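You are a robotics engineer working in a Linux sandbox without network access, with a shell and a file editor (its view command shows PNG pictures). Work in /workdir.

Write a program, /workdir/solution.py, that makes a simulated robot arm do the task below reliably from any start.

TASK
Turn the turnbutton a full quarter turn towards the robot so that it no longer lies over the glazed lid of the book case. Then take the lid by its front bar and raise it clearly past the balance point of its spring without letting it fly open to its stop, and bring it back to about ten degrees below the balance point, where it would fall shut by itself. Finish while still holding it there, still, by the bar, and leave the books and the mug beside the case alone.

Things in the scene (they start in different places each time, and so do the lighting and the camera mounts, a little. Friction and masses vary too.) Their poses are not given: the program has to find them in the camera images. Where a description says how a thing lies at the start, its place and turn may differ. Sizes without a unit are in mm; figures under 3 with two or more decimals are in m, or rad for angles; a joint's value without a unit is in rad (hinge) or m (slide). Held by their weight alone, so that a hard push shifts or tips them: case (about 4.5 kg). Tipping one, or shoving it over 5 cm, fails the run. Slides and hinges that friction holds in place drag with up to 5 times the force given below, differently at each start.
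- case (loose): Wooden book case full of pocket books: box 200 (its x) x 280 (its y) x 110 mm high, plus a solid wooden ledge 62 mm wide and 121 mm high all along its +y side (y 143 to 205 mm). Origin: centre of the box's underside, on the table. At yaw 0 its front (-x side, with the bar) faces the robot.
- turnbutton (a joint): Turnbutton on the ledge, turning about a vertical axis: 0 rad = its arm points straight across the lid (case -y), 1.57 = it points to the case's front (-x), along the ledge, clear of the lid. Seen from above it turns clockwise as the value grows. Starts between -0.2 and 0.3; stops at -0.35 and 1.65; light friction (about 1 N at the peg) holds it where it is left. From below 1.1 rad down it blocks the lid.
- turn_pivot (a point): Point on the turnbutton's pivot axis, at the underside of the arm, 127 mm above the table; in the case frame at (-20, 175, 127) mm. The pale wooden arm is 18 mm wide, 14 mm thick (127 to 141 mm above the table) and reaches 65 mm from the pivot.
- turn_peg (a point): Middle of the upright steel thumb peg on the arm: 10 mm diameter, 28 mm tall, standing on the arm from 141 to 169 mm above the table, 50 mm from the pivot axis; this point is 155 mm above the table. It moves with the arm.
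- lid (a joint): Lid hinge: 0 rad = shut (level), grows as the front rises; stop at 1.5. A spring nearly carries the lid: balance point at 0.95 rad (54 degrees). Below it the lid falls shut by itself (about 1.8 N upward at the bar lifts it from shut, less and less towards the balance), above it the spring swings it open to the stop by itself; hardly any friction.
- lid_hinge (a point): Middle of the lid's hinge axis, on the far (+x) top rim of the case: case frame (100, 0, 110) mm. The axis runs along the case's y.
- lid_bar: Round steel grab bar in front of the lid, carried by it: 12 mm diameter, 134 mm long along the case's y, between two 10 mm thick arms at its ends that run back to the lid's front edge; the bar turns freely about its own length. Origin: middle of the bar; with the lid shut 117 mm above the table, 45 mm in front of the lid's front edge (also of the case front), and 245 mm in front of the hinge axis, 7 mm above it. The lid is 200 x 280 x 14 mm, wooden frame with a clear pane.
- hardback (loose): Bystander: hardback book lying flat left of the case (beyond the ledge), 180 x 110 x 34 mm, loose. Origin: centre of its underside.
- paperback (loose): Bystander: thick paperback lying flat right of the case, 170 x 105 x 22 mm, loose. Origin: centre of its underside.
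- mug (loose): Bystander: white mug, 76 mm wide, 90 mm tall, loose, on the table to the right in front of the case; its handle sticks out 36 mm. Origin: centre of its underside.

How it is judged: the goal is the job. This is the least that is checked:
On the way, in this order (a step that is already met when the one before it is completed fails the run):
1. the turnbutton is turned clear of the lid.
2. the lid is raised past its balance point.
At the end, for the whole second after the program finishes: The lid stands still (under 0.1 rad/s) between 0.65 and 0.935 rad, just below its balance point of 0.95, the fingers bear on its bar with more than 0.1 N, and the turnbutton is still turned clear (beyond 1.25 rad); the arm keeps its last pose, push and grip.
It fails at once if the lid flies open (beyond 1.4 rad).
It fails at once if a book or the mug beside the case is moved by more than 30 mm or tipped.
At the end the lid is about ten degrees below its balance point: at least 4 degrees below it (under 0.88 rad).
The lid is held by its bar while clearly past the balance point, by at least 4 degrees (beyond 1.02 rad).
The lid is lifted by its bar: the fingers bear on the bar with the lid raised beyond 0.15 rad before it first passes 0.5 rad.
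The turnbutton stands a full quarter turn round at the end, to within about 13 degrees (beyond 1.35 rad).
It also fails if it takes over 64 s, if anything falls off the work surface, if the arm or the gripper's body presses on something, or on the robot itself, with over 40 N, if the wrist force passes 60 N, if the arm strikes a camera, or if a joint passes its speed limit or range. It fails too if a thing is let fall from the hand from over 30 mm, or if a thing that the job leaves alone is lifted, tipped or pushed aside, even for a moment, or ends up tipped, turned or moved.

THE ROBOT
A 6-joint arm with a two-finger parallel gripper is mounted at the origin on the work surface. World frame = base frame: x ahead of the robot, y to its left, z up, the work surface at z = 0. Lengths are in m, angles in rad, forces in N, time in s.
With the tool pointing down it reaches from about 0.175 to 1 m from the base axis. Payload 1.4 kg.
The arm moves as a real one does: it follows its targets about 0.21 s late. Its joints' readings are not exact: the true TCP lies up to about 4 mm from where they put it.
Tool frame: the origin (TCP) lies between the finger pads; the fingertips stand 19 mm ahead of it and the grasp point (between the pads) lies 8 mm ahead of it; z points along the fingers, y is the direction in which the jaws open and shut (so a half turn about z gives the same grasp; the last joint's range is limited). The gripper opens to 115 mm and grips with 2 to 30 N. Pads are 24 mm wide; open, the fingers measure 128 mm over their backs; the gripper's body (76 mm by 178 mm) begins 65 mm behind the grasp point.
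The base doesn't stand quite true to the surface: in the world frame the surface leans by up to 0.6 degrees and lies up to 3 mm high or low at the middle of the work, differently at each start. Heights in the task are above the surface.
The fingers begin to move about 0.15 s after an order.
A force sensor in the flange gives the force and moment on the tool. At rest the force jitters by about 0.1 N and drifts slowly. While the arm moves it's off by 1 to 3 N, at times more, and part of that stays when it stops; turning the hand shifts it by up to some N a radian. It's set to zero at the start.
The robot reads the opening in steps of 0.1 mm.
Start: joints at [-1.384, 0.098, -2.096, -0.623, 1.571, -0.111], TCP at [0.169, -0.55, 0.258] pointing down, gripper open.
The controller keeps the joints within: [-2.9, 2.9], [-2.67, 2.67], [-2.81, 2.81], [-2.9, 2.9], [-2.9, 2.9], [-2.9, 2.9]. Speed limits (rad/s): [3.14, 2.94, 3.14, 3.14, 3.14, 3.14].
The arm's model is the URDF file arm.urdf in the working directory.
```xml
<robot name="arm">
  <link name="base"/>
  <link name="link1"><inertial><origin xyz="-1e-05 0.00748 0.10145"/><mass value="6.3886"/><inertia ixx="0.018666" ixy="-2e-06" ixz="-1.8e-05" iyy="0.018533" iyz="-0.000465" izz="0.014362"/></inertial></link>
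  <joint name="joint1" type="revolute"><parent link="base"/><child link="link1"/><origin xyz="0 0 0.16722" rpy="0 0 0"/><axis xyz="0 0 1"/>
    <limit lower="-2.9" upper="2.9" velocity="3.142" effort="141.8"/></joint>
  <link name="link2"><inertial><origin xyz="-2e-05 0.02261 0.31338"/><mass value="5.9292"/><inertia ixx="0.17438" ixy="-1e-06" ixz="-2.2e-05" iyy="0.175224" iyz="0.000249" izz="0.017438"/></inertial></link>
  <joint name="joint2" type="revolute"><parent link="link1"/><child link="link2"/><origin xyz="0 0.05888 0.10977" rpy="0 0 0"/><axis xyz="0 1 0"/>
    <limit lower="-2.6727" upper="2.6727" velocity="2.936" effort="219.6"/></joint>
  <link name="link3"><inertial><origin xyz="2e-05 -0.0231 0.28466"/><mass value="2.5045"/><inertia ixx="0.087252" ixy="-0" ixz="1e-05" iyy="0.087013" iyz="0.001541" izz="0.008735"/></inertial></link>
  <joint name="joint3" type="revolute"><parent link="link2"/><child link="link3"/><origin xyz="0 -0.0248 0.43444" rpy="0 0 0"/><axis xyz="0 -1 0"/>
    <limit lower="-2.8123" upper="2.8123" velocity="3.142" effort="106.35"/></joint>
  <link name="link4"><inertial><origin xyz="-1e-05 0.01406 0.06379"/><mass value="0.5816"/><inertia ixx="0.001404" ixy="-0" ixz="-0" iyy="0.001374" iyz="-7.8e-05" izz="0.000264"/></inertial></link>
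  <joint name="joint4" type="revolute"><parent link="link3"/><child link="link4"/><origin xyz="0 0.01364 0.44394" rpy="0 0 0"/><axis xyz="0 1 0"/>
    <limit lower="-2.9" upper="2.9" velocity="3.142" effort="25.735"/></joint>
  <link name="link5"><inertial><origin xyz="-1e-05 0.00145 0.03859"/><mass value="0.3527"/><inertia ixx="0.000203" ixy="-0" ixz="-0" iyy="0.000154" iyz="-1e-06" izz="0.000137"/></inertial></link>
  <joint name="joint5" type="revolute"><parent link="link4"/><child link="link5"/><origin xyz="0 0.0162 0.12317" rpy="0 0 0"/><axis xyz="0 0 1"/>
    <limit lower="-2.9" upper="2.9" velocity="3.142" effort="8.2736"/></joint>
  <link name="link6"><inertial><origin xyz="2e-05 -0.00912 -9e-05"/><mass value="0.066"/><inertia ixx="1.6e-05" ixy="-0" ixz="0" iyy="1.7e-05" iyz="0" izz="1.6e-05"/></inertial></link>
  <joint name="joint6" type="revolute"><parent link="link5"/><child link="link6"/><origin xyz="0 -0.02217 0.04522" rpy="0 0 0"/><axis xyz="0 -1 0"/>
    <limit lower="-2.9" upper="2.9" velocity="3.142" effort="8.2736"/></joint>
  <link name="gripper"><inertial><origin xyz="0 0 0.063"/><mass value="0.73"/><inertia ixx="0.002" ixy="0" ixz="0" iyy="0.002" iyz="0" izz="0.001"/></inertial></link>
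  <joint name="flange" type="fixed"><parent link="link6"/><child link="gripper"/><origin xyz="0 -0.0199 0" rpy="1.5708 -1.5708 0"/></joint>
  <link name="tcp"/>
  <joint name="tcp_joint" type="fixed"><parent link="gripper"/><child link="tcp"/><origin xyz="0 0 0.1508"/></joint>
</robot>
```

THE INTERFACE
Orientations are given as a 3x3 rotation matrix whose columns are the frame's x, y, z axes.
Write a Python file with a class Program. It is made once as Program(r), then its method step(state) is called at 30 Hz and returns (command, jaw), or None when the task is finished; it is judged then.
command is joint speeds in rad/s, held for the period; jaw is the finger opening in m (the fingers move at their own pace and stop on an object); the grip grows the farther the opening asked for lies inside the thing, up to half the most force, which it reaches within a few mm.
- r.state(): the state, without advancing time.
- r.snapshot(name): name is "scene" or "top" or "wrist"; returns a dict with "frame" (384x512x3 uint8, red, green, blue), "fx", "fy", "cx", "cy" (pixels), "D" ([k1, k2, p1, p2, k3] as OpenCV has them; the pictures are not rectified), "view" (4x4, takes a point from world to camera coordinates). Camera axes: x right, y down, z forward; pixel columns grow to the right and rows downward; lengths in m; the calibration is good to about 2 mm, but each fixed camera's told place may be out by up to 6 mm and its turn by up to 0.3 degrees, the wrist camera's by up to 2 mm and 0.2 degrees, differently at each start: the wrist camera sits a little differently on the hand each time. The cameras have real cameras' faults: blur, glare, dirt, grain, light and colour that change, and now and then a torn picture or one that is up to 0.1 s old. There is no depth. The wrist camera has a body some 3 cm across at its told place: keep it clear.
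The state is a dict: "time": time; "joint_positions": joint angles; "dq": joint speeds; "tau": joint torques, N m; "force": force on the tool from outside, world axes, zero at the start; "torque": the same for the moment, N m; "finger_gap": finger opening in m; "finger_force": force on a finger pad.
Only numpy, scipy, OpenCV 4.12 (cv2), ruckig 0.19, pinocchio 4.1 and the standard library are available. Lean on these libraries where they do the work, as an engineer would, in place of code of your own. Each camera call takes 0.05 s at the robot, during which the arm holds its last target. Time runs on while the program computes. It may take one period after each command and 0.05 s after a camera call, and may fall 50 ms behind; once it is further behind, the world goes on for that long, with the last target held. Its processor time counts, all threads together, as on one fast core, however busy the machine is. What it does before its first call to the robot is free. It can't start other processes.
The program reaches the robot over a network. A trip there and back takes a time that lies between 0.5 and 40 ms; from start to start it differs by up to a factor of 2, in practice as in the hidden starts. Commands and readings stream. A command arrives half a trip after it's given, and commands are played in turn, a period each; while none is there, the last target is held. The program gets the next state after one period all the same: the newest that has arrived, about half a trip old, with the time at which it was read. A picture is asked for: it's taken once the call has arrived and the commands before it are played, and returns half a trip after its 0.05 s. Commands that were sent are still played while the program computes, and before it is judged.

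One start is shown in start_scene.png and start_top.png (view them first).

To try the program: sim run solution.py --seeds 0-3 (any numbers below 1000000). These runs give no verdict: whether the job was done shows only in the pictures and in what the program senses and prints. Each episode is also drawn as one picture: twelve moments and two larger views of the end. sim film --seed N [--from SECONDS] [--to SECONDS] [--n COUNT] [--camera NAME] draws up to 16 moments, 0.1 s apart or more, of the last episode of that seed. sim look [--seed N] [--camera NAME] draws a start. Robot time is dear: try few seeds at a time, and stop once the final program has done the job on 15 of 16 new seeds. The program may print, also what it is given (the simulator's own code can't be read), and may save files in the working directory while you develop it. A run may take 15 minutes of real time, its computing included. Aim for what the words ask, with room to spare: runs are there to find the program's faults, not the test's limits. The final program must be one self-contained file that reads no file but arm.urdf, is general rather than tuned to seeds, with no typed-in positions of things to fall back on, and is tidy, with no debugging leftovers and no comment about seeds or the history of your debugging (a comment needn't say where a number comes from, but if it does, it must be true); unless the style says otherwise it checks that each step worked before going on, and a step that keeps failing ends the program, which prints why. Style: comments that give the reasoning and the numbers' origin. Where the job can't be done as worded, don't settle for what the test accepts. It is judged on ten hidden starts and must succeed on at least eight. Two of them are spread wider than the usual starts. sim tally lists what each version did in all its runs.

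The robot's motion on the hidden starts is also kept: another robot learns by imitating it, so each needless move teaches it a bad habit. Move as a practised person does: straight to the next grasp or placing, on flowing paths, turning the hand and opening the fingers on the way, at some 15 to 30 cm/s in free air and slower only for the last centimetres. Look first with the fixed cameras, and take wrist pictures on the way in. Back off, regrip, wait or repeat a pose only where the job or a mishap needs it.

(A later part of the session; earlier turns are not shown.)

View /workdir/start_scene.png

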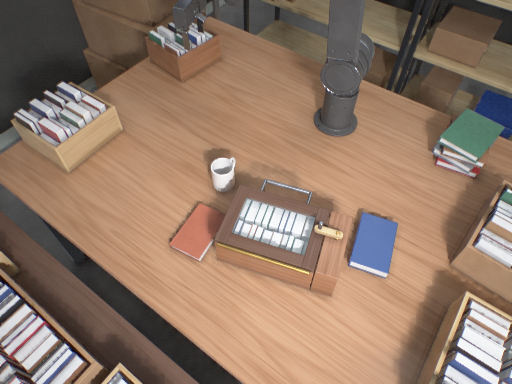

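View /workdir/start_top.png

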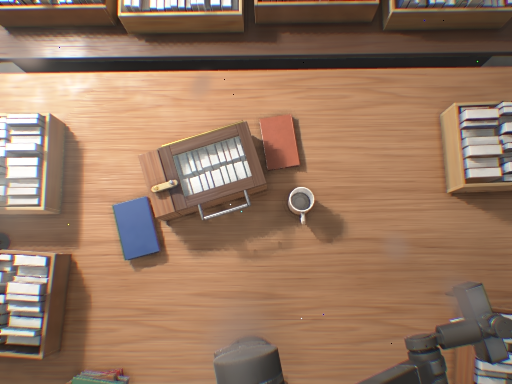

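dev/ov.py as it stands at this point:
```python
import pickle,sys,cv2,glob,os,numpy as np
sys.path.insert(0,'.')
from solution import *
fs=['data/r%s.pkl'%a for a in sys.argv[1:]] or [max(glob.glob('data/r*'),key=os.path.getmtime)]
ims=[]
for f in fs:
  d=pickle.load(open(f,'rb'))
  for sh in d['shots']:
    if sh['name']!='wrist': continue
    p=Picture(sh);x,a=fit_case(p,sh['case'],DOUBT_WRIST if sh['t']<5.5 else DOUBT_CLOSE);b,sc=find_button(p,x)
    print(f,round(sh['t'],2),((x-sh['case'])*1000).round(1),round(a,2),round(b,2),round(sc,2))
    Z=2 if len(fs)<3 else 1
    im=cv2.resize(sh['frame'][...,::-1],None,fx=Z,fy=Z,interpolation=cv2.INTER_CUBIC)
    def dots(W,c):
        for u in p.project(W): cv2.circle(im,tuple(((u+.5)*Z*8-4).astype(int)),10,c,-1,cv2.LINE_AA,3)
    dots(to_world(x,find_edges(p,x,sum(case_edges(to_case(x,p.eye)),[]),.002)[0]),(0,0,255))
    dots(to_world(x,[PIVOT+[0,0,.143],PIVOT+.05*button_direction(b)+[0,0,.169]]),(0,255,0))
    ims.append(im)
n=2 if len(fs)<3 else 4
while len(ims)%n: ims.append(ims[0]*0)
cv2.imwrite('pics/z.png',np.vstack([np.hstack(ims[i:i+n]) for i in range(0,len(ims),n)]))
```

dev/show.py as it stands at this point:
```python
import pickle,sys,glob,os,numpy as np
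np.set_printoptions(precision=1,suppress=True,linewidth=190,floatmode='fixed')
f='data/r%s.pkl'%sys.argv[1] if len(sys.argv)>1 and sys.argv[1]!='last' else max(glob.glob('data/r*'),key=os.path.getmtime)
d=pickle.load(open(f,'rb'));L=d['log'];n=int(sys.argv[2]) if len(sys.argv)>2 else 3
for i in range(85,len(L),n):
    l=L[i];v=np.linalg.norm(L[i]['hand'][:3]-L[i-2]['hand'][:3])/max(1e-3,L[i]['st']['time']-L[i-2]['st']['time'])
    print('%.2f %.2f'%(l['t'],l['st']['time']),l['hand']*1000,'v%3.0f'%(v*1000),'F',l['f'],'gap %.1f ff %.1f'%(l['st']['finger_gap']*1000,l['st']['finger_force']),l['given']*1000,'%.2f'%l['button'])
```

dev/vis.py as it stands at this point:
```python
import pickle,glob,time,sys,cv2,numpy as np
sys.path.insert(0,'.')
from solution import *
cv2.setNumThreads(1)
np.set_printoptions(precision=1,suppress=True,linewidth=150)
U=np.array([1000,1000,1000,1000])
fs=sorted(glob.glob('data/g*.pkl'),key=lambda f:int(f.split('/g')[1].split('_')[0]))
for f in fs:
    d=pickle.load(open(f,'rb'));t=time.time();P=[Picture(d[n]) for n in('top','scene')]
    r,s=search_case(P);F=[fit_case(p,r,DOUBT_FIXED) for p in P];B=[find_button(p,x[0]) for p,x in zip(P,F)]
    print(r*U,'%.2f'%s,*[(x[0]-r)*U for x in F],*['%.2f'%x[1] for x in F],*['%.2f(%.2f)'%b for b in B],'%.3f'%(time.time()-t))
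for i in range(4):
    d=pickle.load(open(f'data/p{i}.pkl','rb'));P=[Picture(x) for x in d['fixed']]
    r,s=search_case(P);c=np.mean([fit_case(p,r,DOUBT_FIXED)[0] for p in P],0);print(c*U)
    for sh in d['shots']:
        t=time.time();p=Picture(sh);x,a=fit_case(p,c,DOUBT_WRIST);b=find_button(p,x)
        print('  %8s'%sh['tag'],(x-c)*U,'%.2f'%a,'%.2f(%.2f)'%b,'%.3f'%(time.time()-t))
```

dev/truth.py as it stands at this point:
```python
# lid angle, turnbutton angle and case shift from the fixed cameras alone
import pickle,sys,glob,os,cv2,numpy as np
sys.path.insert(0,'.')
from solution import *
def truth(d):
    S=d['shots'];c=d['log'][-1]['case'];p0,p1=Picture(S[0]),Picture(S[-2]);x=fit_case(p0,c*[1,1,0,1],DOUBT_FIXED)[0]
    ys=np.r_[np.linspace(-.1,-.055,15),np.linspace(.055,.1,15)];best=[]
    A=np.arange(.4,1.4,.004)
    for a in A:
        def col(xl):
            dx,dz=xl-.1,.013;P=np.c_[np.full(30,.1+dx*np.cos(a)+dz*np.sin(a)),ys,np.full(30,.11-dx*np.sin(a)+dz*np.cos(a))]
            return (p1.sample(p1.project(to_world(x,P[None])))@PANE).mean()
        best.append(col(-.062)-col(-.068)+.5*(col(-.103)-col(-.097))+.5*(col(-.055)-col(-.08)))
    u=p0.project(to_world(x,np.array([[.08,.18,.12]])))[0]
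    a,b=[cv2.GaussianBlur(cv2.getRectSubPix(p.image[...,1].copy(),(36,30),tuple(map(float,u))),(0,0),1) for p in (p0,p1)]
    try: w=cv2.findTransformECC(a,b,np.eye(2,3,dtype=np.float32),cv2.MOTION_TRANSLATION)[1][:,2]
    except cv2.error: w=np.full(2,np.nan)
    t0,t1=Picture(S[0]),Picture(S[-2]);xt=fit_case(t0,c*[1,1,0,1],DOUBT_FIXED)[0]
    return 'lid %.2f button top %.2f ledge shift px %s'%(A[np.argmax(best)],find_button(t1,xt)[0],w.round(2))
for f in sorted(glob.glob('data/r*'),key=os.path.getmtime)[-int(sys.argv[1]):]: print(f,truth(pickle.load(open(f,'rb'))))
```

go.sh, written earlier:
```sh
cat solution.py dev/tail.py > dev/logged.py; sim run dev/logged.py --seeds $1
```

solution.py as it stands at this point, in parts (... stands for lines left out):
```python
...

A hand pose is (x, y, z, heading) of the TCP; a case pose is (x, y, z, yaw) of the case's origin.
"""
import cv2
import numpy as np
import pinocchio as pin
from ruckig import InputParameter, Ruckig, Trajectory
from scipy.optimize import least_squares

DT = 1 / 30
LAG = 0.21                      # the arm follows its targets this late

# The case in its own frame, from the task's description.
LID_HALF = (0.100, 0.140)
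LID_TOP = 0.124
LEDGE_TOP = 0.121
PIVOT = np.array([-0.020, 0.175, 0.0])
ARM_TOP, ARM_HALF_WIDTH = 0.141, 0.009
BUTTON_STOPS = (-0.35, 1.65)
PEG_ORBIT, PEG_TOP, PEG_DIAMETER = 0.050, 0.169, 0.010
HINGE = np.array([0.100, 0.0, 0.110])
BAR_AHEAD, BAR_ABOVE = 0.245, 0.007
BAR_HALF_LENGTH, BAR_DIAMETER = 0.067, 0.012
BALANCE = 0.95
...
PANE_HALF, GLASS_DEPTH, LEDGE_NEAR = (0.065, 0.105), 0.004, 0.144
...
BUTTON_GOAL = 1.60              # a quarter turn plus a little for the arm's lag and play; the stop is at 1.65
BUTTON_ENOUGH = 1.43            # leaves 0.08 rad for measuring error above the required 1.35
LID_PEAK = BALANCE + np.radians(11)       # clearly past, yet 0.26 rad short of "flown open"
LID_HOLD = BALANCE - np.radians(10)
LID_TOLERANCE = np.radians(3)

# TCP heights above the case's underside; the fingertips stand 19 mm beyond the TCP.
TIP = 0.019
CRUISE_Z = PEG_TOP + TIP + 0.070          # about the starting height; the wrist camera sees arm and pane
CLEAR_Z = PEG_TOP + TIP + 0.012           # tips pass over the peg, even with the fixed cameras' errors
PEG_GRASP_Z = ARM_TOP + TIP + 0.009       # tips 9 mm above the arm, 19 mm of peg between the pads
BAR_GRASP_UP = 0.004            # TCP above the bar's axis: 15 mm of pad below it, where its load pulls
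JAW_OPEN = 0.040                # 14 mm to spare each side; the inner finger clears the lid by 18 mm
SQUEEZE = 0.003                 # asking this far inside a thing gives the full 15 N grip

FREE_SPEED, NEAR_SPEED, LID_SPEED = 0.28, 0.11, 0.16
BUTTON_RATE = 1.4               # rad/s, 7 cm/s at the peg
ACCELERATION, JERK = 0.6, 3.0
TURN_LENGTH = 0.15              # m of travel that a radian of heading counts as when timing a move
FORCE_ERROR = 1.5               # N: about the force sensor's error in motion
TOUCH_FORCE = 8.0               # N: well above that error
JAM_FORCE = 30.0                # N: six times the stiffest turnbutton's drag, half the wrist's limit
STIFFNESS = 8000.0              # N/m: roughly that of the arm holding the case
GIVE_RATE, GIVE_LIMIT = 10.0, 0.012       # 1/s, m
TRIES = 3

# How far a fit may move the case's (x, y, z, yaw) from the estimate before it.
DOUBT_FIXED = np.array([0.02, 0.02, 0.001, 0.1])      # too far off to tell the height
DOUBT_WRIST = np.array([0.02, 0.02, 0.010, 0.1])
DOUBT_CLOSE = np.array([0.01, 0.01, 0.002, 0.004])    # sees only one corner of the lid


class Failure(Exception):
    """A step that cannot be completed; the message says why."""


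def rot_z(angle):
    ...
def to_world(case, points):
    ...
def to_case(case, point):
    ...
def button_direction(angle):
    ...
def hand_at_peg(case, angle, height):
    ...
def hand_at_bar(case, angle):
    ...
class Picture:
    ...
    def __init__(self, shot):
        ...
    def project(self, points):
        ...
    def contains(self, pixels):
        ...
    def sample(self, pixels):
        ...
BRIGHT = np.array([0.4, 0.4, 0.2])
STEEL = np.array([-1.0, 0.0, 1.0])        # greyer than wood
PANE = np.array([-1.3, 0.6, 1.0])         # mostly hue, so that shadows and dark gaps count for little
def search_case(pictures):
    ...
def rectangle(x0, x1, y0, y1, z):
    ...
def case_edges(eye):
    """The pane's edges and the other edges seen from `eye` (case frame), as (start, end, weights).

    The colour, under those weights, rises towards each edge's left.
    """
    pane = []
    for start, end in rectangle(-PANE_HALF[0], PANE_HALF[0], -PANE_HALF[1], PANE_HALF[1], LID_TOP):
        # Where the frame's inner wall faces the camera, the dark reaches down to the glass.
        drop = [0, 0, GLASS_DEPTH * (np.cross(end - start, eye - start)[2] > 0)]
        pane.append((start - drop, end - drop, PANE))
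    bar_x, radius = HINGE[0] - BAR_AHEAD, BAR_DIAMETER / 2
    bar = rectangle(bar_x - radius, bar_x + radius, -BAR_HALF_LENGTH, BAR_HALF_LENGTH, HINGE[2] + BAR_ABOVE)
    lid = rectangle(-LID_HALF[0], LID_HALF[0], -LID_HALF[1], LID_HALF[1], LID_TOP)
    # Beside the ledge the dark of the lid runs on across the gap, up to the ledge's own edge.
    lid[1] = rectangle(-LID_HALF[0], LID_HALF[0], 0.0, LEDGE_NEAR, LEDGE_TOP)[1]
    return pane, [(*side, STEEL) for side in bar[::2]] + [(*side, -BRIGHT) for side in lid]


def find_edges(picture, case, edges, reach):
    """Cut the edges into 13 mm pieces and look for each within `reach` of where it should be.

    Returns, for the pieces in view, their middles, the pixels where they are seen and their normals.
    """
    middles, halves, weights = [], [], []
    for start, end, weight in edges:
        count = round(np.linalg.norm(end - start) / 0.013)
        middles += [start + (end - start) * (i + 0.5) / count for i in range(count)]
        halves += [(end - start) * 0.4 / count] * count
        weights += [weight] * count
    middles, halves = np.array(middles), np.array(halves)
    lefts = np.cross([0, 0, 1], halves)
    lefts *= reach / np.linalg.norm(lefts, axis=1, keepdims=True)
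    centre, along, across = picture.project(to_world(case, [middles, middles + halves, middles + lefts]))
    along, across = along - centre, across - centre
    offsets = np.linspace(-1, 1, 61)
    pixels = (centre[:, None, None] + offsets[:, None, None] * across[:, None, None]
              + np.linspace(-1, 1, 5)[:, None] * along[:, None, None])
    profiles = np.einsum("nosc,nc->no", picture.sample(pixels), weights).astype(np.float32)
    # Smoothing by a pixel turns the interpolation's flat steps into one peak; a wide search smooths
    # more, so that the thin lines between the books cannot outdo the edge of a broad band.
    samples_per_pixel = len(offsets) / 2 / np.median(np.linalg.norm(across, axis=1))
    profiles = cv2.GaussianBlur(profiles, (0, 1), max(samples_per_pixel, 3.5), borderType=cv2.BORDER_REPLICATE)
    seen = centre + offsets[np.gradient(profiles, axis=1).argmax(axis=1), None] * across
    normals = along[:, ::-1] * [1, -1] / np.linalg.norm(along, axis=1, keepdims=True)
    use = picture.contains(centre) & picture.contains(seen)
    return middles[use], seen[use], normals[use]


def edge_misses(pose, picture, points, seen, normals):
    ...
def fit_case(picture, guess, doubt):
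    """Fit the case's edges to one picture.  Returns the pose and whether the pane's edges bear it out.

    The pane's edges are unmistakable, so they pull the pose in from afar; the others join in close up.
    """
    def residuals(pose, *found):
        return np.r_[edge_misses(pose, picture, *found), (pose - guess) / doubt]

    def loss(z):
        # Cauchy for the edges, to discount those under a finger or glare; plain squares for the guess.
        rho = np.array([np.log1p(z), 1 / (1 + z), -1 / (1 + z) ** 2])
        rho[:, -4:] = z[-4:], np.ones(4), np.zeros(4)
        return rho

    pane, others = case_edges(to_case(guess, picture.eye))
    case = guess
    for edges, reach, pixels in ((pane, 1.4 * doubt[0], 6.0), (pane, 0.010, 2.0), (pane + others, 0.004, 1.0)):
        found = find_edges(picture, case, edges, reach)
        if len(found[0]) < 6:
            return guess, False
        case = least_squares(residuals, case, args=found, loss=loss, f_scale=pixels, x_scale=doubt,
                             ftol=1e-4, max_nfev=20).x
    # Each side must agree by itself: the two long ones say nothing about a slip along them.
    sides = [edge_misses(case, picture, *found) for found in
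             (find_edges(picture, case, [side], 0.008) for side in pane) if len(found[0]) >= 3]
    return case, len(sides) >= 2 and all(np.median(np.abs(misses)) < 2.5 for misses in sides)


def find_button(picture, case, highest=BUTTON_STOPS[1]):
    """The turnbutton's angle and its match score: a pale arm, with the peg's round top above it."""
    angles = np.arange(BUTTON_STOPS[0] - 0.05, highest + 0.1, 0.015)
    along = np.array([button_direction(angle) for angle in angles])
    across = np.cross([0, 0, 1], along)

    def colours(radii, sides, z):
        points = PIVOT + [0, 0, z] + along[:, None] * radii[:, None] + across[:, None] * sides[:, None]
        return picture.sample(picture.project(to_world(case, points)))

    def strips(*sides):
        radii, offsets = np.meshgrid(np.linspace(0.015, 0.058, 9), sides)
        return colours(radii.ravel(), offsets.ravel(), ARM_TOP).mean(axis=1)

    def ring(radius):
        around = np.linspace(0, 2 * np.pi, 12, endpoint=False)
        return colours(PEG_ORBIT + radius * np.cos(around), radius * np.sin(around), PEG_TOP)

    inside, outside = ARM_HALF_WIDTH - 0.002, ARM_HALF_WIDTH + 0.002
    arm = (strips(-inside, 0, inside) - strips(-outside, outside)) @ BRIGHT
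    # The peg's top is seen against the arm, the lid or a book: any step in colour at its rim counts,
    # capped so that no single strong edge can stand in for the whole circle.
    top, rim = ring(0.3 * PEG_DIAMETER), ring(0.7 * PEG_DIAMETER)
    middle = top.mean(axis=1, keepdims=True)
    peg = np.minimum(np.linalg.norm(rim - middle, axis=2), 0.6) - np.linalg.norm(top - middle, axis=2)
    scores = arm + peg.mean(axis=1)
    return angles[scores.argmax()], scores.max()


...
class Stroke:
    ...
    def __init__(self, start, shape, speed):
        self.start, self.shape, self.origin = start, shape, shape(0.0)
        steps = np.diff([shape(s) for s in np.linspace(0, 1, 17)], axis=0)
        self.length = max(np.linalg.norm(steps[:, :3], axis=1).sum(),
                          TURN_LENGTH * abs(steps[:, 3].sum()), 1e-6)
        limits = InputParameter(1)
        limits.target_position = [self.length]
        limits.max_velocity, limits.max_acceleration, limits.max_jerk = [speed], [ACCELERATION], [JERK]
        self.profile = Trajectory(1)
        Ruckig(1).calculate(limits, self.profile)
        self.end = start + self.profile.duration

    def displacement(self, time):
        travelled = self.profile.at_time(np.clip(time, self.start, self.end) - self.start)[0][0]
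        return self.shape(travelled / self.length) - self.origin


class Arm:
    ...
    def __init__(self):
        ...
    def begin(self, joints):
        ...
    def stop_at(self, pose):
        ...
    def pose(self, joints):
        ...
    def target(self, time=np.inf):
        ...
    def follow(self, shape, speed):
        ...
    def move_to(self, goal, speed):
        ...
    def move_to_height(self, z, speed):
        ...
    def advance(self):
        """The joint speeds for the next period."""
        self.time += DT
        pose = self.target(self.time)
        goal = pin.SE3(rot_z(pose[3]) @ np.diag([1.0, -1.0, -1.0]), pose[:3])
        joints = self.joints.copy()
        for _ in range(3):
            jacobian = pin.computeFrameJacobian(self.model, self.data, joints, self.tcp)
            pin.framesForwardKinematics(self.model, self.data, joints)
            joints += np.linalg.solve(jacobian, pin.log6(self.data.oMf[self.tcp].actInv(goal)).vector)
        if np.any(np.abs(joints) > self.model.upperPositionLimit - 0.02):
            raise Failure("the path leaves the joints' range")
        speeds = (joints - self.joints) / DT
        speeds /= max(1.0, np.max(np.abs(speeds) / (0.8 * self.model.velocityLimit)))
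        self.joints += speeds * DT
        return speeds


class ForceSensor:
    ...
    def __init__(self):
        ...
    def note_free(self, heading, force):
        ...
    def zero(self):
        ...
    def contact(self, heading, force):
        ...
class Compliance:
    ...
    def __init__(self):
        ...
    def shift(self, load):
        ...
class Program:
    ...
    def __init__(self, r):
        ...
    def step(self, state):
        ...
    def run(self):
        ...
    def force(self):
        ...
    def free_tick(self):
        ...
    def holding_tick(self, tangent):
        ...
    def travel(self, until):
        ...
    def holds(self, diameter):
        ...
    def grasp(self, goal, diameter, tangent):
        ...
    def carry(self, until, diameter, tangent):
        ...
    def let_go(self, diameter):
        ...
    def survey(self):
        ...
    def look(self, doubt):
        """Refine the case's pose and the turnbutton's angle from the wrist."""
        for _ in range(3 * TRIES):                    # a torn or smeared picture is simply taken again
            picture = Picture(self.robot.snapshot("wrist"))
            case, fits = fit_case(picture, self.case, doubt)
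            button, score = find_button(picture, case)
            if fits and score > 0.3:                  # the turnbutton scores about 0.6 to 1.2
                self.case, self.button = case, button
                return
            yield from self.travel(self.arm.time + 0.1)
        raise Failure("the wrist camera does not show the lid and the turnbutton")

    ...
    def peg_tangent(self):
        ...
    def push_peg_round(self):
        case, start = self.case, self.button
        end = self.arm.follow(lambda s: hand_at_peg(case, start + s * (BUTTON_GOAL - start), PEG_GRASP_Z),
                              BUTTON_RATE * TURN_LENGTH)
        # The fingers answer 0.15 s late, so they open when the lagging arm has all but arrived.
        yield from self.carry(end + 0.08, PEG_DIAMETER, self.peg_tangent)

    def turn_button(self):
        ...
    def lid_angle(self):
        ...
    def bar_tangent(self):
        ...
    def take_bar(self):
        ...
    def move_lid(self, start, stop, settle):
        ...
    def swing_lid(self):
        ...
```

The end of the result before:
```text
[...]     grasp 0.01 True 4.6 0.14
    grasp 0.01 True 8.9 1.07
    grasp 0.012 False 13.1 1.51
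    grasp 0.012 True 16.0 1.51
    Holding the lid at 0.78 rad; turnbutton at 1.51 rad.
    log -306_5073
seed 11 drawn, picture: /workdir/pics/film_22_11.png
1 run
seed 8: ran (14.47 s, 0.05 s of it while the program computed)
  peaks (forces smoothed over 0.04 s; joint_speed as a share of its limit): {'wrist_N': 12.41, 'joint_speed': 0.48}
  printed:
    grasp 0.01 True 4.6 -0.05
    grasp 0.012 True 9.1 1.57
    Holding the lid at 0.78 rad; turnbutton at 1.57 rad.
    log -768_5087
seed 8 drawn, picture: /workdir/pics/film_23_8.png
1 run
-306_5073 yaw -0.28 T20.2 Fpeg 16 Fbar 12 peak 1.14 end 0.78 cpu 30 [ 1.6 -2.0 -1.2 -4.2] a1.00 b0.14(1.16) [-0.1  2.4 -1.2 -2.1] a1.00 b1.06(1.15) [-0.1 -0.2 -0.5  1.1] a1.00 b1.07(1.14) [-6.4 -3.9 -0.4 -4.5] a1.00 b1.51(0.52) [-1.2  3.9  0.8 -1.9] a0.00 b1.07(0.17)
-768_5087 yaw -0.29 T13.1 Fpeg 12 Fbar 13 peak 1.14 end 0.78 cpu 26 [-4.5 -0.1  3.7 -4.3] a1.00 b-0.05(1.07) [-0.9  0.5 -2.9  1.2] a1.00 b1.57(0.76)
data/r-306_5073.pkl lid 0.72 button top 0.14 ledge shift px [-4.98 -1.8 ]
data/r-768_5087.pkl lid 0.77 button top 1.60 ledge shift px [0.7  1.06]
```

```bash
cd /workdir; python3 dev/ov.py -306_5073 -768_5087 -768_5087 >/dev/null; python3 dev/show.py -306_5073 3 | sed -n 50,85p
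```

View /workdir/pics/z.png

View /workdir/pics/film_22_11.png

```text
7.77 8.01 [  584.5    77.4   249.3 -1336.7] v  6 F [-0.3  0.1 -0.1] gap 40.0 ff 0.0 [0.4 0.7 1.2] 1.06
7.87 8.11 [  584.5    77.3   243.7 -1334.8] v 67 F [0.7 0.3 0.7] gap 40.0 ff 0.0 [0.4 0.7 1.2] 1.06
7.97 8.26 [  583.4    77.0   227.1 -1334.1] v115 F [ 0.0 -0.4  0.0] gap 40.0 ff 0.0 [0.4 0.7 1.2] 1.07
8.07 8.36 [  582.9    76.8   217.7 -1334.1] v 87 F [-0.5 -0.8 -0.3] gap 40.0 ff 0.0 [0.4 0.7 1.2] 1.07
8.17 8.46 [  583.7    76.8   210.7 -1334.1] v 71 F [-0.2  0.1  0.1] gap 40.0 ff 0.0 [0.4 0.7 1.2] 1.07
8.27 8.56 [  583.9    76.8   202.6 -1334.9] v 83 F [-0.3 -0.5  0.1] gap 40.0 ff 0.0 [0.4 0.7 1.2] 1.07
8.37 8.66 [  583.7    76.8   193.6 -1337.5] v 91 F [0.4 0.3 0.7] gap 40.0 ff 0.0 [0.4 0.7 1.2] 1.07
8.47 8.76 [  583.5    76.8   184.5 -1340.8] v 90 F [-0.3 -0.1 -0.2] gap 40.0 ff 0.0 [0.4 0.7 1.2] 1.07
8.57 8.86 [  583.2    76.8   176.3 -1344.0] v 79 F [ 0.4 -0.6  0.7] gap 40.0 ff 0.0 [0.4 0.7 1.2] 1.07
8.67 8.96 [  583.0    76.8   170.8 -1346.3] v 50 F [-0.8 -0.5 -0.3] gap 40.0 ff 0.0 [0.4 0.7 1.2] 1.07
8.77 9.06 [  583.1    76.8   168.7 -1347.4] v 16 F [-0.1 -0.3  0.2] gap 32.5 ff 0.0 [0.4 0.7 1.2] 1.07
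8.87 9.16 [  583.5    76.9   168.6 -1347.9] v  4 F [ 0.3 -0.3 -0.0] gap 17.6 ff 0.0 [0.0 0.0 0.0] 1.07
8.97 9.26 [  583.6    77.0   168.6 -1347.9] v  2 F [ 0.1 -0.5  0.5] gap 9.5 ff 15.0 [0.0 0.0 0.0] 1.07
9.07 9.36 [  583.6    77.3   168.5 -1363.8] v  5 F [-3.6 -1.7  4.2] gap 9.5 ff 15.0 [-0.2 -0.0  0.2] 1.07
9.17 9.46 [  583.2    81.5   168.3 -1461.9] v 51 F [-8.1 -1.7  9.8] gap 9.5 ff 15.0 [-0.8 -0.1  0.9] 1.07
9.27 9.56 [  583.4    90.0   168.4 -1625.4] v 90 F [-3.7 -1.7  3.6] gap 9.5 ff 15.0 [-0.9 -0.1  0.9] 1.07
9.37 9.66 [  583.8    98.1   168.7 -1780.7] v 77 F [ 7.7 -2.8 -5.9] gap 9.5 ff 15.0 [-0.2 -0.2  0.3] 1.07
9.47 9.76 [  583.7   104.3   168.6 -1907.8] v 59 F [ 5.9 -2.1 -4.3] gap 9.5 ff 15.0 [ 0.1 -0.3  0.1] 1.07
9.57 9.86 [  583.8   107.7   168.3 -2024.7] v 24 F [  1.2 -14.5   1.4] gap 9.5 ff 15.0 [ 0.4 -0.4  0.2] 1.07
9.67 9.96 [  584.3   112.1   168.3 -2135.3] v 49 F [  1.5 -11.3   1.4] gap 9.5 ff 15.0 [ 0.6 -0.6  0.4] 1.07
9.77 10.06 [  585.1   116.9   168.3 -2230.2] v 47 F [  1.6 -12.3   1.8] gap 9.5 ff 15.0 [ 0.8 -0.8  0.4] 1.07
9.87 10.16 [  585.9   120.4   168.3 -2300.4] v 34 F [  0.6 -11.4   2.1] gap 9.5 ff 15.0 [ 1.0 -1.1  0.5] 1.07
9.97 10.26 [  586.6   122.4   168.3 -2342.8] v 18 F [  0.5 -11.1   1.9] gap 9.5 ff 15.0 [ 1.3 -1.3  0.6] 1.07
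10.07 10.36 [  586.9   123.1   168.3 -2364.2] v  7 F [ -0.1 -11.7   2.0] gap 9.5 ff 15.0 [ 1.4 -1.4  0.6] 1.07
10.17 10.46 [  587.1   123.3   168.3 -2373.8] v  2 F [ -0.9 -10.8   1.9] gap 9.5 ff 15.0 [ 1.4 -1.4  0.6] 1.07
10.27 10.56 [  587.0   125.6   168.4 -2376.9] v 32 F [ 0.7 -0.4 -1.0] gap 16.9 ff 0.0 [ 1.4 -1.4  0.6] 1.07
10.37 10.66 [  586.7   126.8   168.2 -2376.6] v 11 F [ 0.4 -0.3 -0.8] gap 31.8 ff 0.0 [ 1.4 -1.4  0.6] 1.07
10.47 10.82 [  586.5   127.2   168.3 -2376.8] v  3 F [ 0.5 -0.6 -0.9] gap 39.7 ff 0.0 [ 1.4 -1.4  0.6] 1.51
10.57 10.92 [  586.5   127.2   170.2 -2376.9] v 23 F [ 0.4 -0.3 -1.6] gap 39.9 ff 0.0 [ 1.4 -1.4  0.6] 1.51
10.67 11.02 [  586.1   127.1   175.1 -2375.1] v 55 F [ 0.1 -0.1 -1.6] gap 40.0 ff 0.0 [ 1.4 -1.4  0.6] 1.51
10.77 11.12 [  585.3   125.4   183.2 -2367.4] v 89 F [ 0.4  0.6 -1.8] gap 40.0 ff 0.0 [ 1.4 -1.4  0.6] 1.51
10.87 11.22 [  582.8   120.1   191.9 -2351.2] v108 F [0.8 0.4 0.0] gap 40.0 ff 0.0 [ 1.4 -1.4  0.6] 1.51
10.97 11.32 [  576.1   110.6   197.1 -2323.2] v134 F [ 1.1  0.9 -0.1] gap 40.0 ff 0.0 [ 1.4 -1.4  0.6] 1.51
11.07 11.42 [  565.7    96.6   199.0 -2282.0] v185 F [-0.7  0.6 -1.1] gap 40.0 ff 0.0 [ 1.4 -1.4  0.6] 1.51
11.17 11.52 [  552.3    78.5   199.3 -2229.4] v231 F [ 0.6  1.5 -0.6] gap 40.0 ff 0.0 [ 1.4 -1.4  0.6] 1.51
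11.27 11.62 [  537.1    57.8   199.5 -2169.4] v261 F [ 1.0  1.3 -0.9] gap 40.0 ff 0.0 [ 1.4 -1.4  0.6] 1.51
```

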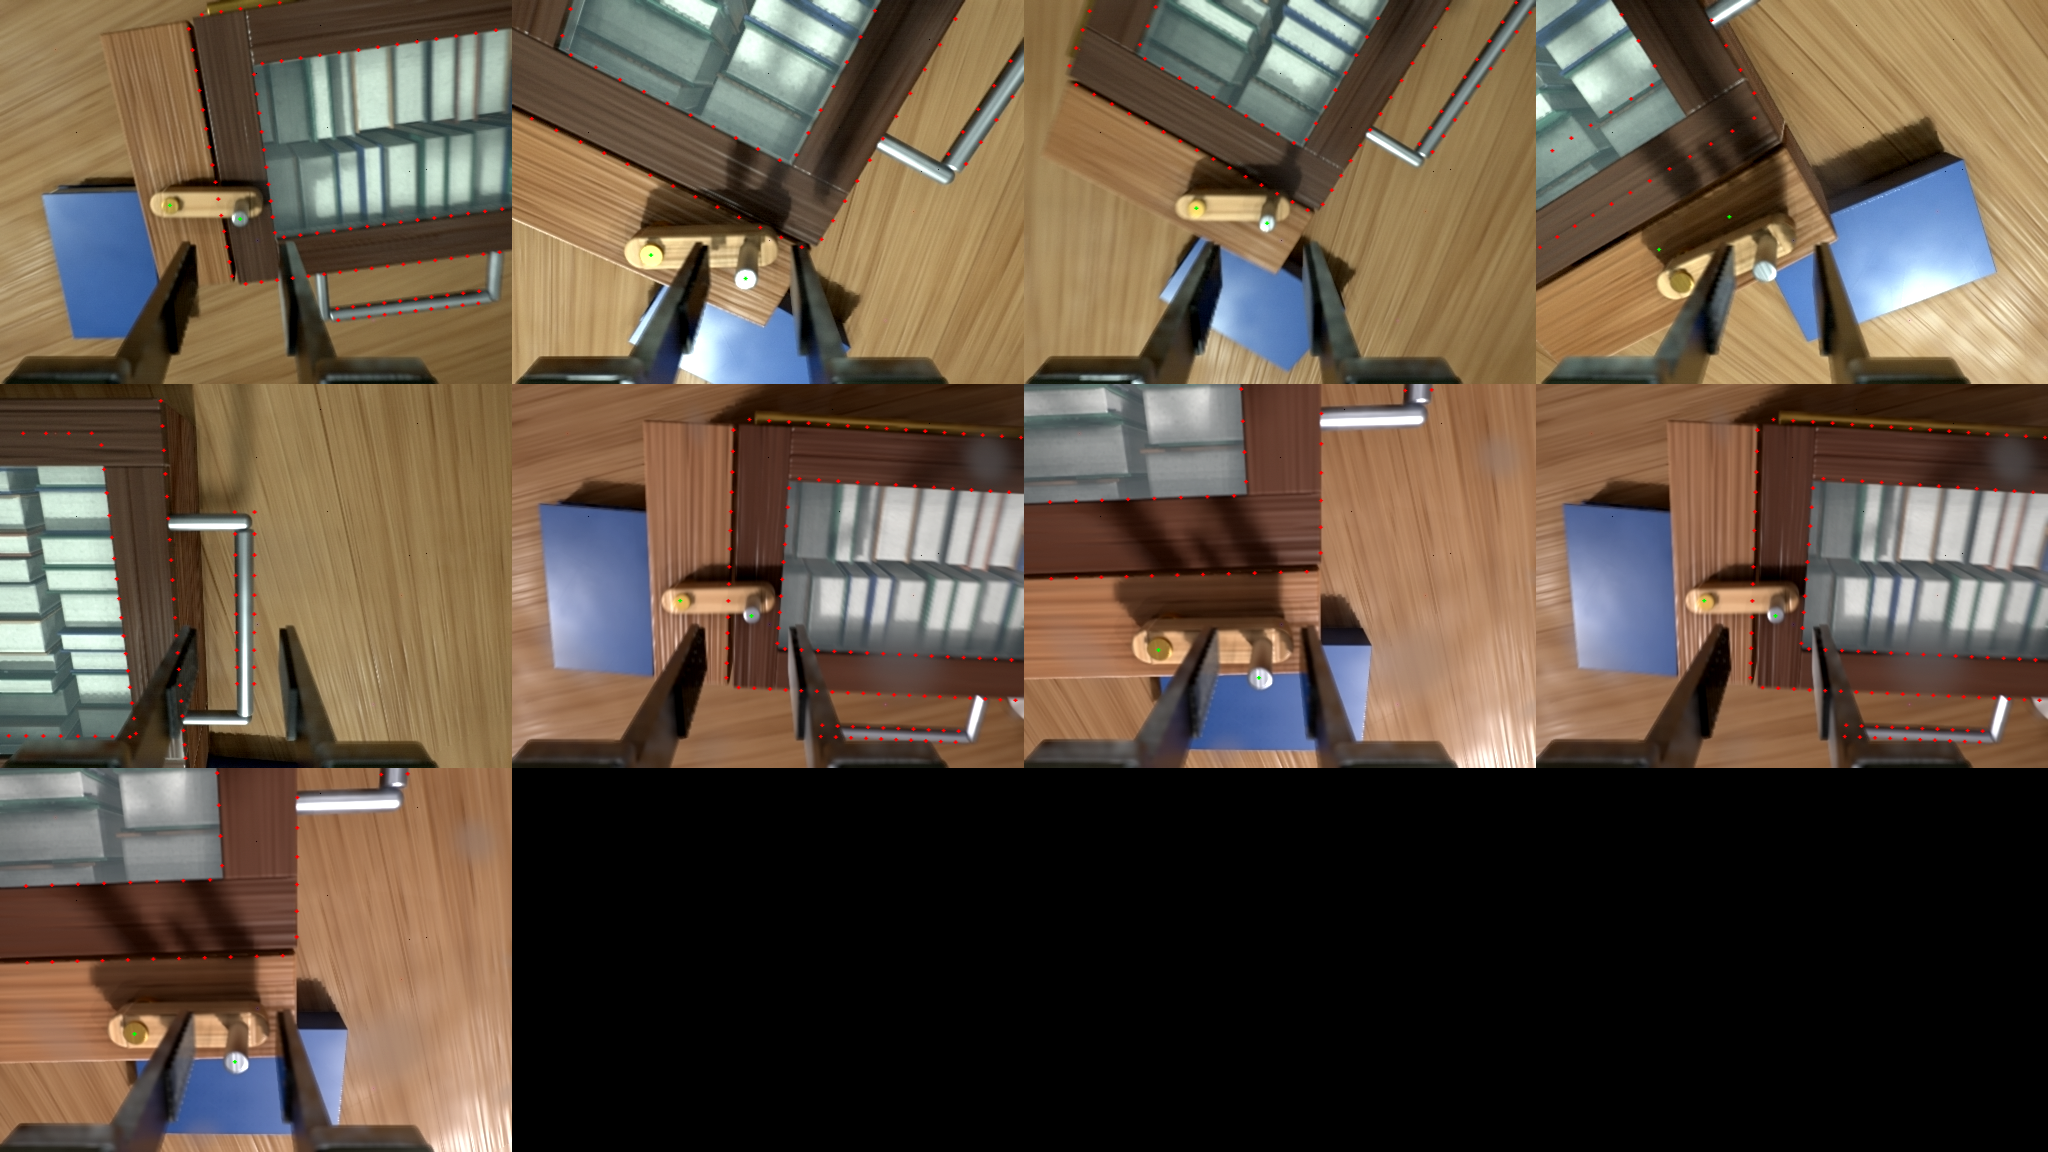

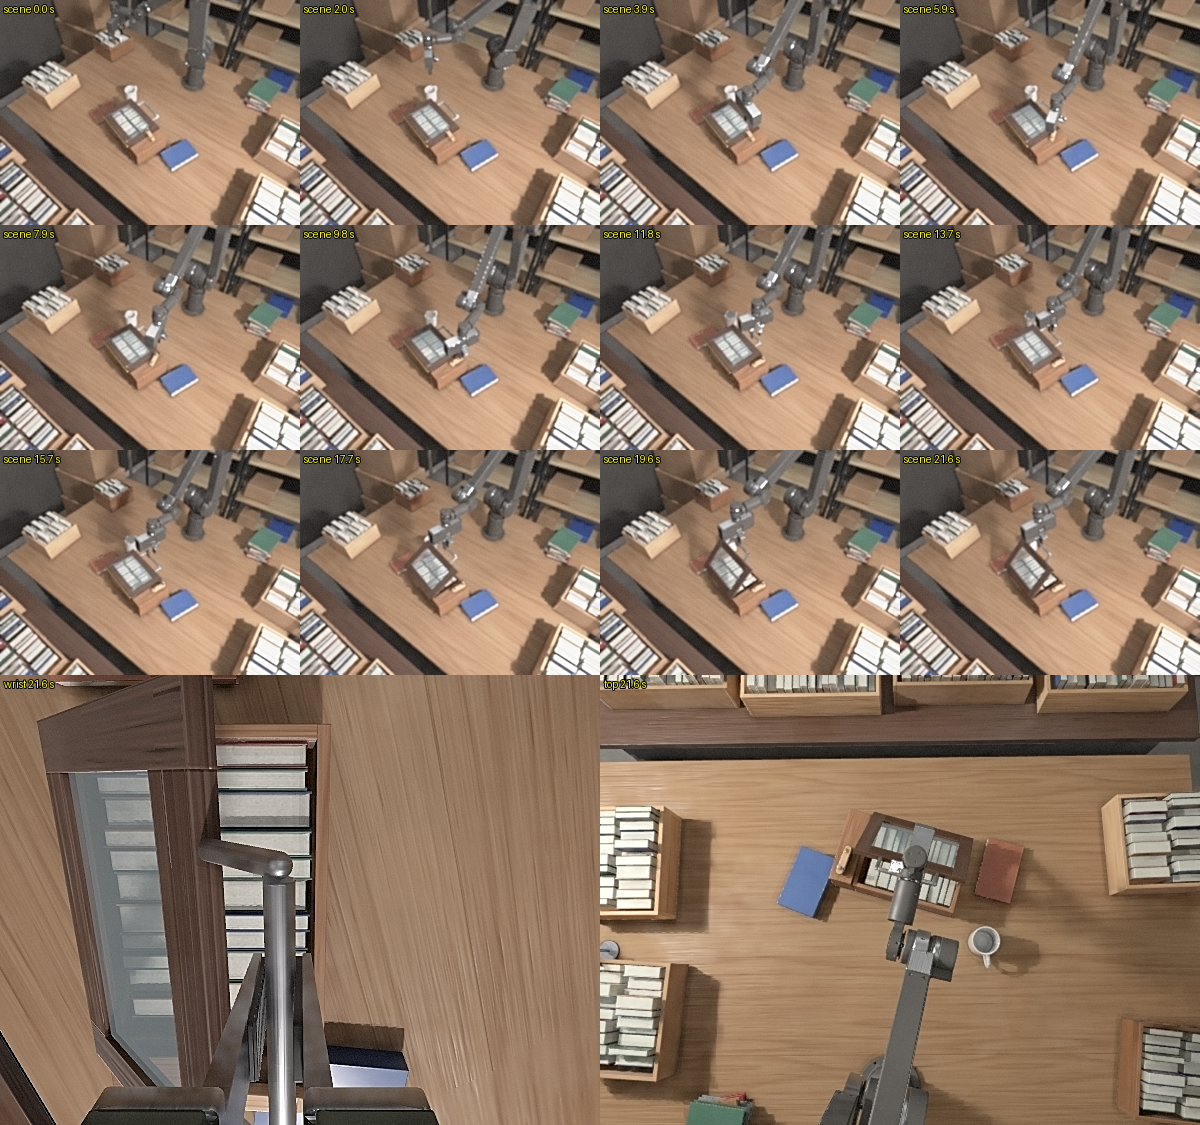

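```bash
cd /workdir; python3 - <<'E'
s=open('solution.py').read()
s=s.replace("from scipy.optimize","from scipy.interpolate import CubicSpline\nfrom scipy.optimize")
s=s.replace("""        self.start, self.shape, self.origin = start, shape, shape(0.0)
        steps = np.diff([shape(s) for s in np.linspace(0, 1, 17)], axis=0)
""","""        knots = np.linspace(0, 1, 17)
        poses = np.array([shape(s) for s in knots])
        self.start, self.path = start, CubicSpline(knots, poses - poses[0])
        steps = np.diff(poses, axis=0)
""")
s=s.replace("return self.shape(travelled / self.length) - self.origin","return self.path(travelled / self.length)")
s=s.replace("""        pose = self.target(self.time)
        goal = pin""","""        self.base += sum(stroke.path(1.0) for stroke in self.strokes if stroke.end <= self.time)
        self.strokes = [stroke for stroke in self.strokes if stroke.end > self.time]
        pose = self.target(self.time)
        goal = pin""")
old=s[s.index("    lid = rectangle(-LID_HALF[0], LID_HALF[0], -LID"):s.index("def find_edges")]
s=s.replace(old,"""    back, _, front, right = rectangle(-LID_HALF[0], LID_HALF[0], -LID_HALF[1], LID_HALF[1], LID_TOP)
    # On the left the dark of the lid runs on across the gap, up to the ledge's own edge.
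    ledge = rectangle(-LID_HALF[0], LID_HALF[0], 0.0, LEDGE_NEAR, LEDGE_TOP)[1]
    others = [(*side, STEEL) for side in bar[::2]] + [(*side, -BRIGHT) for side in (back, front, right)]
    return pane, [(*ledge, -BRIGHT)], others


""")
s=s.replace('"""The pane\'s edges and the other edges seen from `eye` (case frame), as (start, end, weights).','"""The pane\'s, the ledge\'s and the other edges seen from `eye`, as (start, end, weights) in the case frame.')
s=s.replace("pane, others = case_edges","pane, ledge, others = case_edges")
s=s.replace("""    for edges, reach, pixels in ((pane, 1.4 * doubt[0], 6.0), (pane, 0.010, 2.0), (pane + others, 0.004, 1.0)):""","""    passes = (pane, 1.4 * doubt[0], 6.0), (pane, 0.010, 2.0), (pane + ledge + others, 0.004, 1.0)
    for edges, reach, pixels in passes:""")
old=s[s.index("    # Each side must agree"):s.index("def find_button")]
s=s.replace(old,"""    # Each side must agree by itself, since the long ones say nothing about a slip along them; the
    # ledge exposes a fit that took the edge of a book for the end of the pane.
    sides = [find_edges(picture, case, [side], 0.008) for side in pane + ledge]
    misses = [np.median(np.abs(edge_misses(case, picture, *side))) for side in sides if len(side[0]) >= 3]
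    return case, len(misses) >= 3 and max(misses) < 2.5


""")
s=s.replace("whether the pane's edges bear it out","whether the edges bear it out")
s=s.replace("""        for _ in range(3 * TRIES):                    # a torn or smeared picture is simply taken again
            picture = Picture(self.robot.snapshot("wrist"))
            case, fits = fit_case(picture, self.case, doubt)""","""        # A torn or smeared picture is simply taken again; after a few, the search is widened.
        for allowed in [doubt] * TRIES + [DOUBT_WRIST] * (2 * TRIES):
            picture = Picture(self.robot.snapshot("wrist"))
            case, fits = fit_case(picture, self.case, allowed)""")
s=s.replace("""        case, start = self.case, self.button
        end = self.arm.follow(lambda s: hand_at_peg(case, start + s * (BUTTON_GOAL - start), PEG_GRASP_Z),
""","""        turn = BUTTON_GOAL - self.button
        end = self.arm.follow(lambda s: hand_at_peg(self.case, self.button + s * turn, PEG_GRASP_Z),
""")
s=s.replace("PEG_GRASP_Z = ARM_TOP + TIP + 0.009       # tips 9 mm above the arm, 19 mm","PEG_GRASP_Z = ARM_TOP + TIP + 0.008       # tips 8 mm above the arm, 20 mm")
s=s.replace("# the turnbutton scores about 0.6 to 1.2","# the turnbutton scores about 0.6 to 1.3")
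open('solution.py','w').write(s)
E
mkdir -p data/old; mv data/r-306_5073.pkl data/old/
sed -i 's/^    for f in glob.glob(.data\/r\*.):/    for f in sorted(glob.glob("data\/r*")):/' dev/stress.py
python3 dev/stress.py 50;  python3 dev/vis.py | grep -E "still|down|end|bar "
python3 - <<'E'
import pickle,sys;sys.path.insert(0,'/workdir')
from solution import *
d=pickle.load(open('/workdir/data/old/r-306_5073.pkl','rb'))
for sh in [s for s in d['shots'] if s['name']=='wrist']:
    for D in (DOUBT_CLOSE,DOUBT_WRIST):
        p=Picture(sh);x,ok=fit_case(p,sh['case'],D);print(((x-sh['case'])*1000).round(1),ok,np.round(find_button(p,x),2))
E
```

```text
first 0 300 rejected 0 max err [0.2 0.1 0.3 1.2 1.5] p95 [0.1 0.1 0.2 0.7 0. ]
     still [ 1.2 -3.1  4.6  3.9] 1.00 0.25(1.08) 0.017
     still [ 1.2 -3.   4.6  3.8] 1.00 0.25(1.09) 0.019
      down [ 1.1 -3.1  4.9  2.6] 1.00 0.23(1.03) 0.020
       end [ 0.5 -1.   3.8  0.7] 1.00 0.23(1.05) 0.019
       bar [-1.  -0.9  4.5  2. ] 1.00 0.73(0.19) 0.019
     still [-2.7 -6.6  0.5  3.3] 1.00 -0.05(1.02) 0.021
     still [-2.6 -6.6  0.5  3.4] 1.00 -0.04(1.02) 0.022
      down [-2.8 -6.7  0.5  1.7] 1.00 -0.04(1.01) 0.021
       end [-5.4 -7.1 -1.   2.4] 1.00 -0.05(1.17) 0.020
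       bar [-5.8 -6.3 -1.9  3.7] 1.00 0.59(0.26) 0.022
     still [ 2.  -2.3 -1.3 -4.2] 1.00 0.14(1.31) 0.021
     still [ 2.  -2.4 -1.2 -4.1] 1.00 0.14(1.31) 0.021
      down [ 1.8 -2.3 -1.2 -4.1] 1.00 0.14(1.24) 0.019
       end [ 2.5  0.8 -3.  -3.9] 1.00 0.14(1.04) 0.020
       bar [ 1.5  1.  -2.6 -4.5] 1.00 1.04(0.18) 0.018
     still [ 1.8 -1.   0.7 -1.7] 1.00 0.01(1.24) 0.020
     still [ 1.7 -1.   0.5 -2. ] 1.00 0.01(1.24) 0.020
      down [ 1.7 -1.  -3.  -2. ] 1.00 0.02(1.20) 0.020
       end [-1.6 -2.4  0.6 -5.5] 1.00 -0.01(1.36) 0.019
       bar [-1.7 -2.4 -0.5 -8.5] 1.00 1.10(0.21) 0.018
[ 1.6 -2.1 -1.1 -3.4] True [0.14 1.16]
[ 1.6 -2.  -1.2 -4.2] True [0.14 1.16]
[-0.1  2.4 -1.2 -2.1] True [1.06 1.15]
[-0.2  2.4 -1.3 -3.5] True [1.06 1.15]
[-0.1 -0.2 -0.5  1.1] True [1.07 1.14]
[-0.1 -0.2 -0.7  1.5] True [1.07 1.14]
[-6.4 -3.9 -0.4 -4.5] True [1.51 0.52]
[-0.8 16.4  0.  -7.1] True [1.64 0.61]
[-1.2  3.9  0.8 -1.9] False [1.07 0.17]
[ 4.  19.9 -0.9 -2.6] True [1.01 0.21]
Traceback (most recent call last):
  File "/workdir/dev/stress.py", line 18, in <module>
    if a<=.6 or s<=.3: rej+=1; E.append(None); print('   rej',f,round(a,2),round(s,2),round(b-rb,2)) if rej<6 else 0;continue
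                                                                ~~~~~^^^^^
TypeError: type numpy.bool doesn't define __round__ method
```

```bash
cd /workdir; sed -i 's/DOUBT_CLOSE = np.array(\[0.01, 0.01, 0.002, 0.004\])    #/DOUBT_CLOSE = np.array([0.015, 0.015, 0.002, 0.004])  #/; s/    return case, len(misses) >= 3 and max(misses) < 2.5/    return case, bool(len(misses) >= 3 and max(misses) < 2.5)/' solution.py
python3 - <<'E'
s=open('/workdir/solution.py').read()
s=s.replace("""since the long ones say nothing about a slip along them; the
    # ledge exposes a fit that took the edge of a book for the end of the pane.""","""since the long ones say nothing about a slip along them.""")
open('/workdir/solution.py','w').write(s)
E
python3 dev/stress.py 50
python3 - <<'E'
import pickle,sys;sys.path.insert(0,'/workdir')
from solution import *
d=pickle.load(open('/workdir/data/old/r-306_5073.pkl','rb'))
for sh in [s for s in d['shots'] if s['name']=='wrist'][3:]:
    p=Picture(sh);x,ok=fit_case(p,sh['case'],DOUBT_CLOSE);print(((x-sh['case'])*1000).round(1),ok,np.round(find_button(p,x),2))
E
bash dev/go.sh 20-23; python3 dev/sum.py 4; python3 dev/truth.py 4
```

View /workdir/pics/s.png

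```text
first 0 300 rejected 0 max err [0.2 0.1 0.3 1.2 1.5] p95 [0.1 0.1 0.2 0.7 0. ]
   rej data/r-298_5109.pkl 0 0.56 -0.03
   rej data/r-298_5109.pkl 0 0.85 -0.06
   rej data/r-298_5109.pkl 0 0.73 0.0
   rej data/r-298_5109.pkl 0 0.8 -0.05
   rej data/r-525_5143.pkl 0 0.57 0.0
first 1 300 rejected 7 max err [1.9 0.9 4.5 7.1 6. ] p95 [0.5 0.3 2.  3.2 1.5]
   rej data/r-298_5109.pkl 0 0.69 0.0
check 0 300 rejected 1 max err [0.6 0.3 2.  3.2 1.5] p95 [0.3 0.2 1.4 2.3 1.5]
   rej data/r-298_5109.pkl 0 0.25 0.0
   rej data/r-298_5109.pkl 0 0.39 -0.02
   rej data/r-298_5109.pkl 0 0.53 -0.02
   rej data/r-298_5109.pkl 0 0.36 -0.02
   rej data/r-298_5109.pkl 0 0.67 0.02
check 1 300 rejected 20 max err [ 0.9  0.5  2.2  3.5 24. ] p95 [0.5 0.3 1.5 2.6 1.5]
coarse bad 0 [0.54 0.58 0.64 0.66 0.67 0.7 ]
[-0.6 16.4 -0.  -4.3] True [1.66 0.59]
[ 4.  19.9 -0.9 -1.5] True [1.01 0.21]
seed 20: ran (14.34 s, 0.06 s of it while the program computed)
  peaks (forces smoothed over 0.04 s; joint_speed as a share of its limit): {'wrist_N': 10.57, 'joint_speed': 0.47}
  printed:
    Holding the lid at 0.78 rad; turnbutton at 1.57 rad.
    log -692_4974
seed 21: ran (14.87 s, 0.06 s of it while the program computed)
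  peaks (forces smoothed over 0.04 s; joint_speed as a share of its limit): {'wrist_N': 12.12, 'joint_speed': 0.47}
  printed:
    Holding the lid at 0.78 rad; turnbutton at 1.58 rad.
    log -500_5285
seed 22: ran (14.15 s, 0.07 s of it while the program computed)
  peaks (forces smoothed over 0.04 s; joint_speed as a share of its limit): {'wrist_N': 12.66, 'joint_speed': 0.47}
  printed:
    Holding the lid at 0.78 rad; turnbutton at 1.60 rad.
    log -298_5079
seed 23: ran (14.25 s, 0.07 s of it while the program computed)
  peaks (forces smoothed over 0.04 s; joint_speed as a share of its limit): {'wrist_N': 17.54, 'joint_speed': 0.48}
  printed:
    Holding the lid at 0.77 rad; turnbutton at 1.57 rad.
    log -601_4927
seed 20 drawn, picture: /workdir/pics/film_27_20.png
seed 21 drawn, picture: /workdir/pics/film_27_21.png
seed 22 drawn, picture: /workdir/pics/film_27_22.png
seed 23 drawn, picture: /workdir/pics/film_27_23.png
4 run
-692_4974 yaw 0.10 T12.9 Fpeg 8 Fbar 11 peak 1.13 end 0.78 cpu 37 [-0.6  2.3  2.8  1.8] a1.00 b0.20(1.46) [-0.8  0.8 -1.9 -0.4] a1.00 b1.57(1.17)
-601_4927 yaw -0.39 T12.8 Fpeg 9 Fbar 18 peak 1.13 end 0.77 cpu 33 [ 0.6 -1.7  7.3 -0.8] a1.00 b0.08(1.31) [-0.2  2.1 -3.9  1.6] a1.00 b1.57(0.96)
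-500_5285 yaw -0.23 T13.5 Fpeg 13 Fbar 14 peak 1.14 end 0.78 cpu 32 [-1.9 -6.8  2.7  0.3] a1.00 b-0.10(1.32) [-1.8  0.3 -1.1 -0.7] a1.00 b1.58(0.98)
-298_5079 yaw -0.39 T12.7 Fpeg 9 Fbar 15 peak 1.14 end 0.78 cpu 26 [ 1.6 -5.5 -1.7  4.0] a1.00 b0.01(1.40) [ 0.2  2.0 -2.2  2.0] a1.00 b1.60(0.64)
data/r-692_4974.pkl lid 0.76 button top 1.66 ledge shift px [1.3  0.01]
data/r-601_4927.pkl lid 0.75 button top 1.58 ledge shift px [-0.22  1.41]
data/r-500_5285.pkl lid 0.77 button top 1.61 ledge shift px [-1.97  1.64]
data/r-298_5079.pkl lid 0.76 button top 1.57 ledge shift px [nan nan]
```

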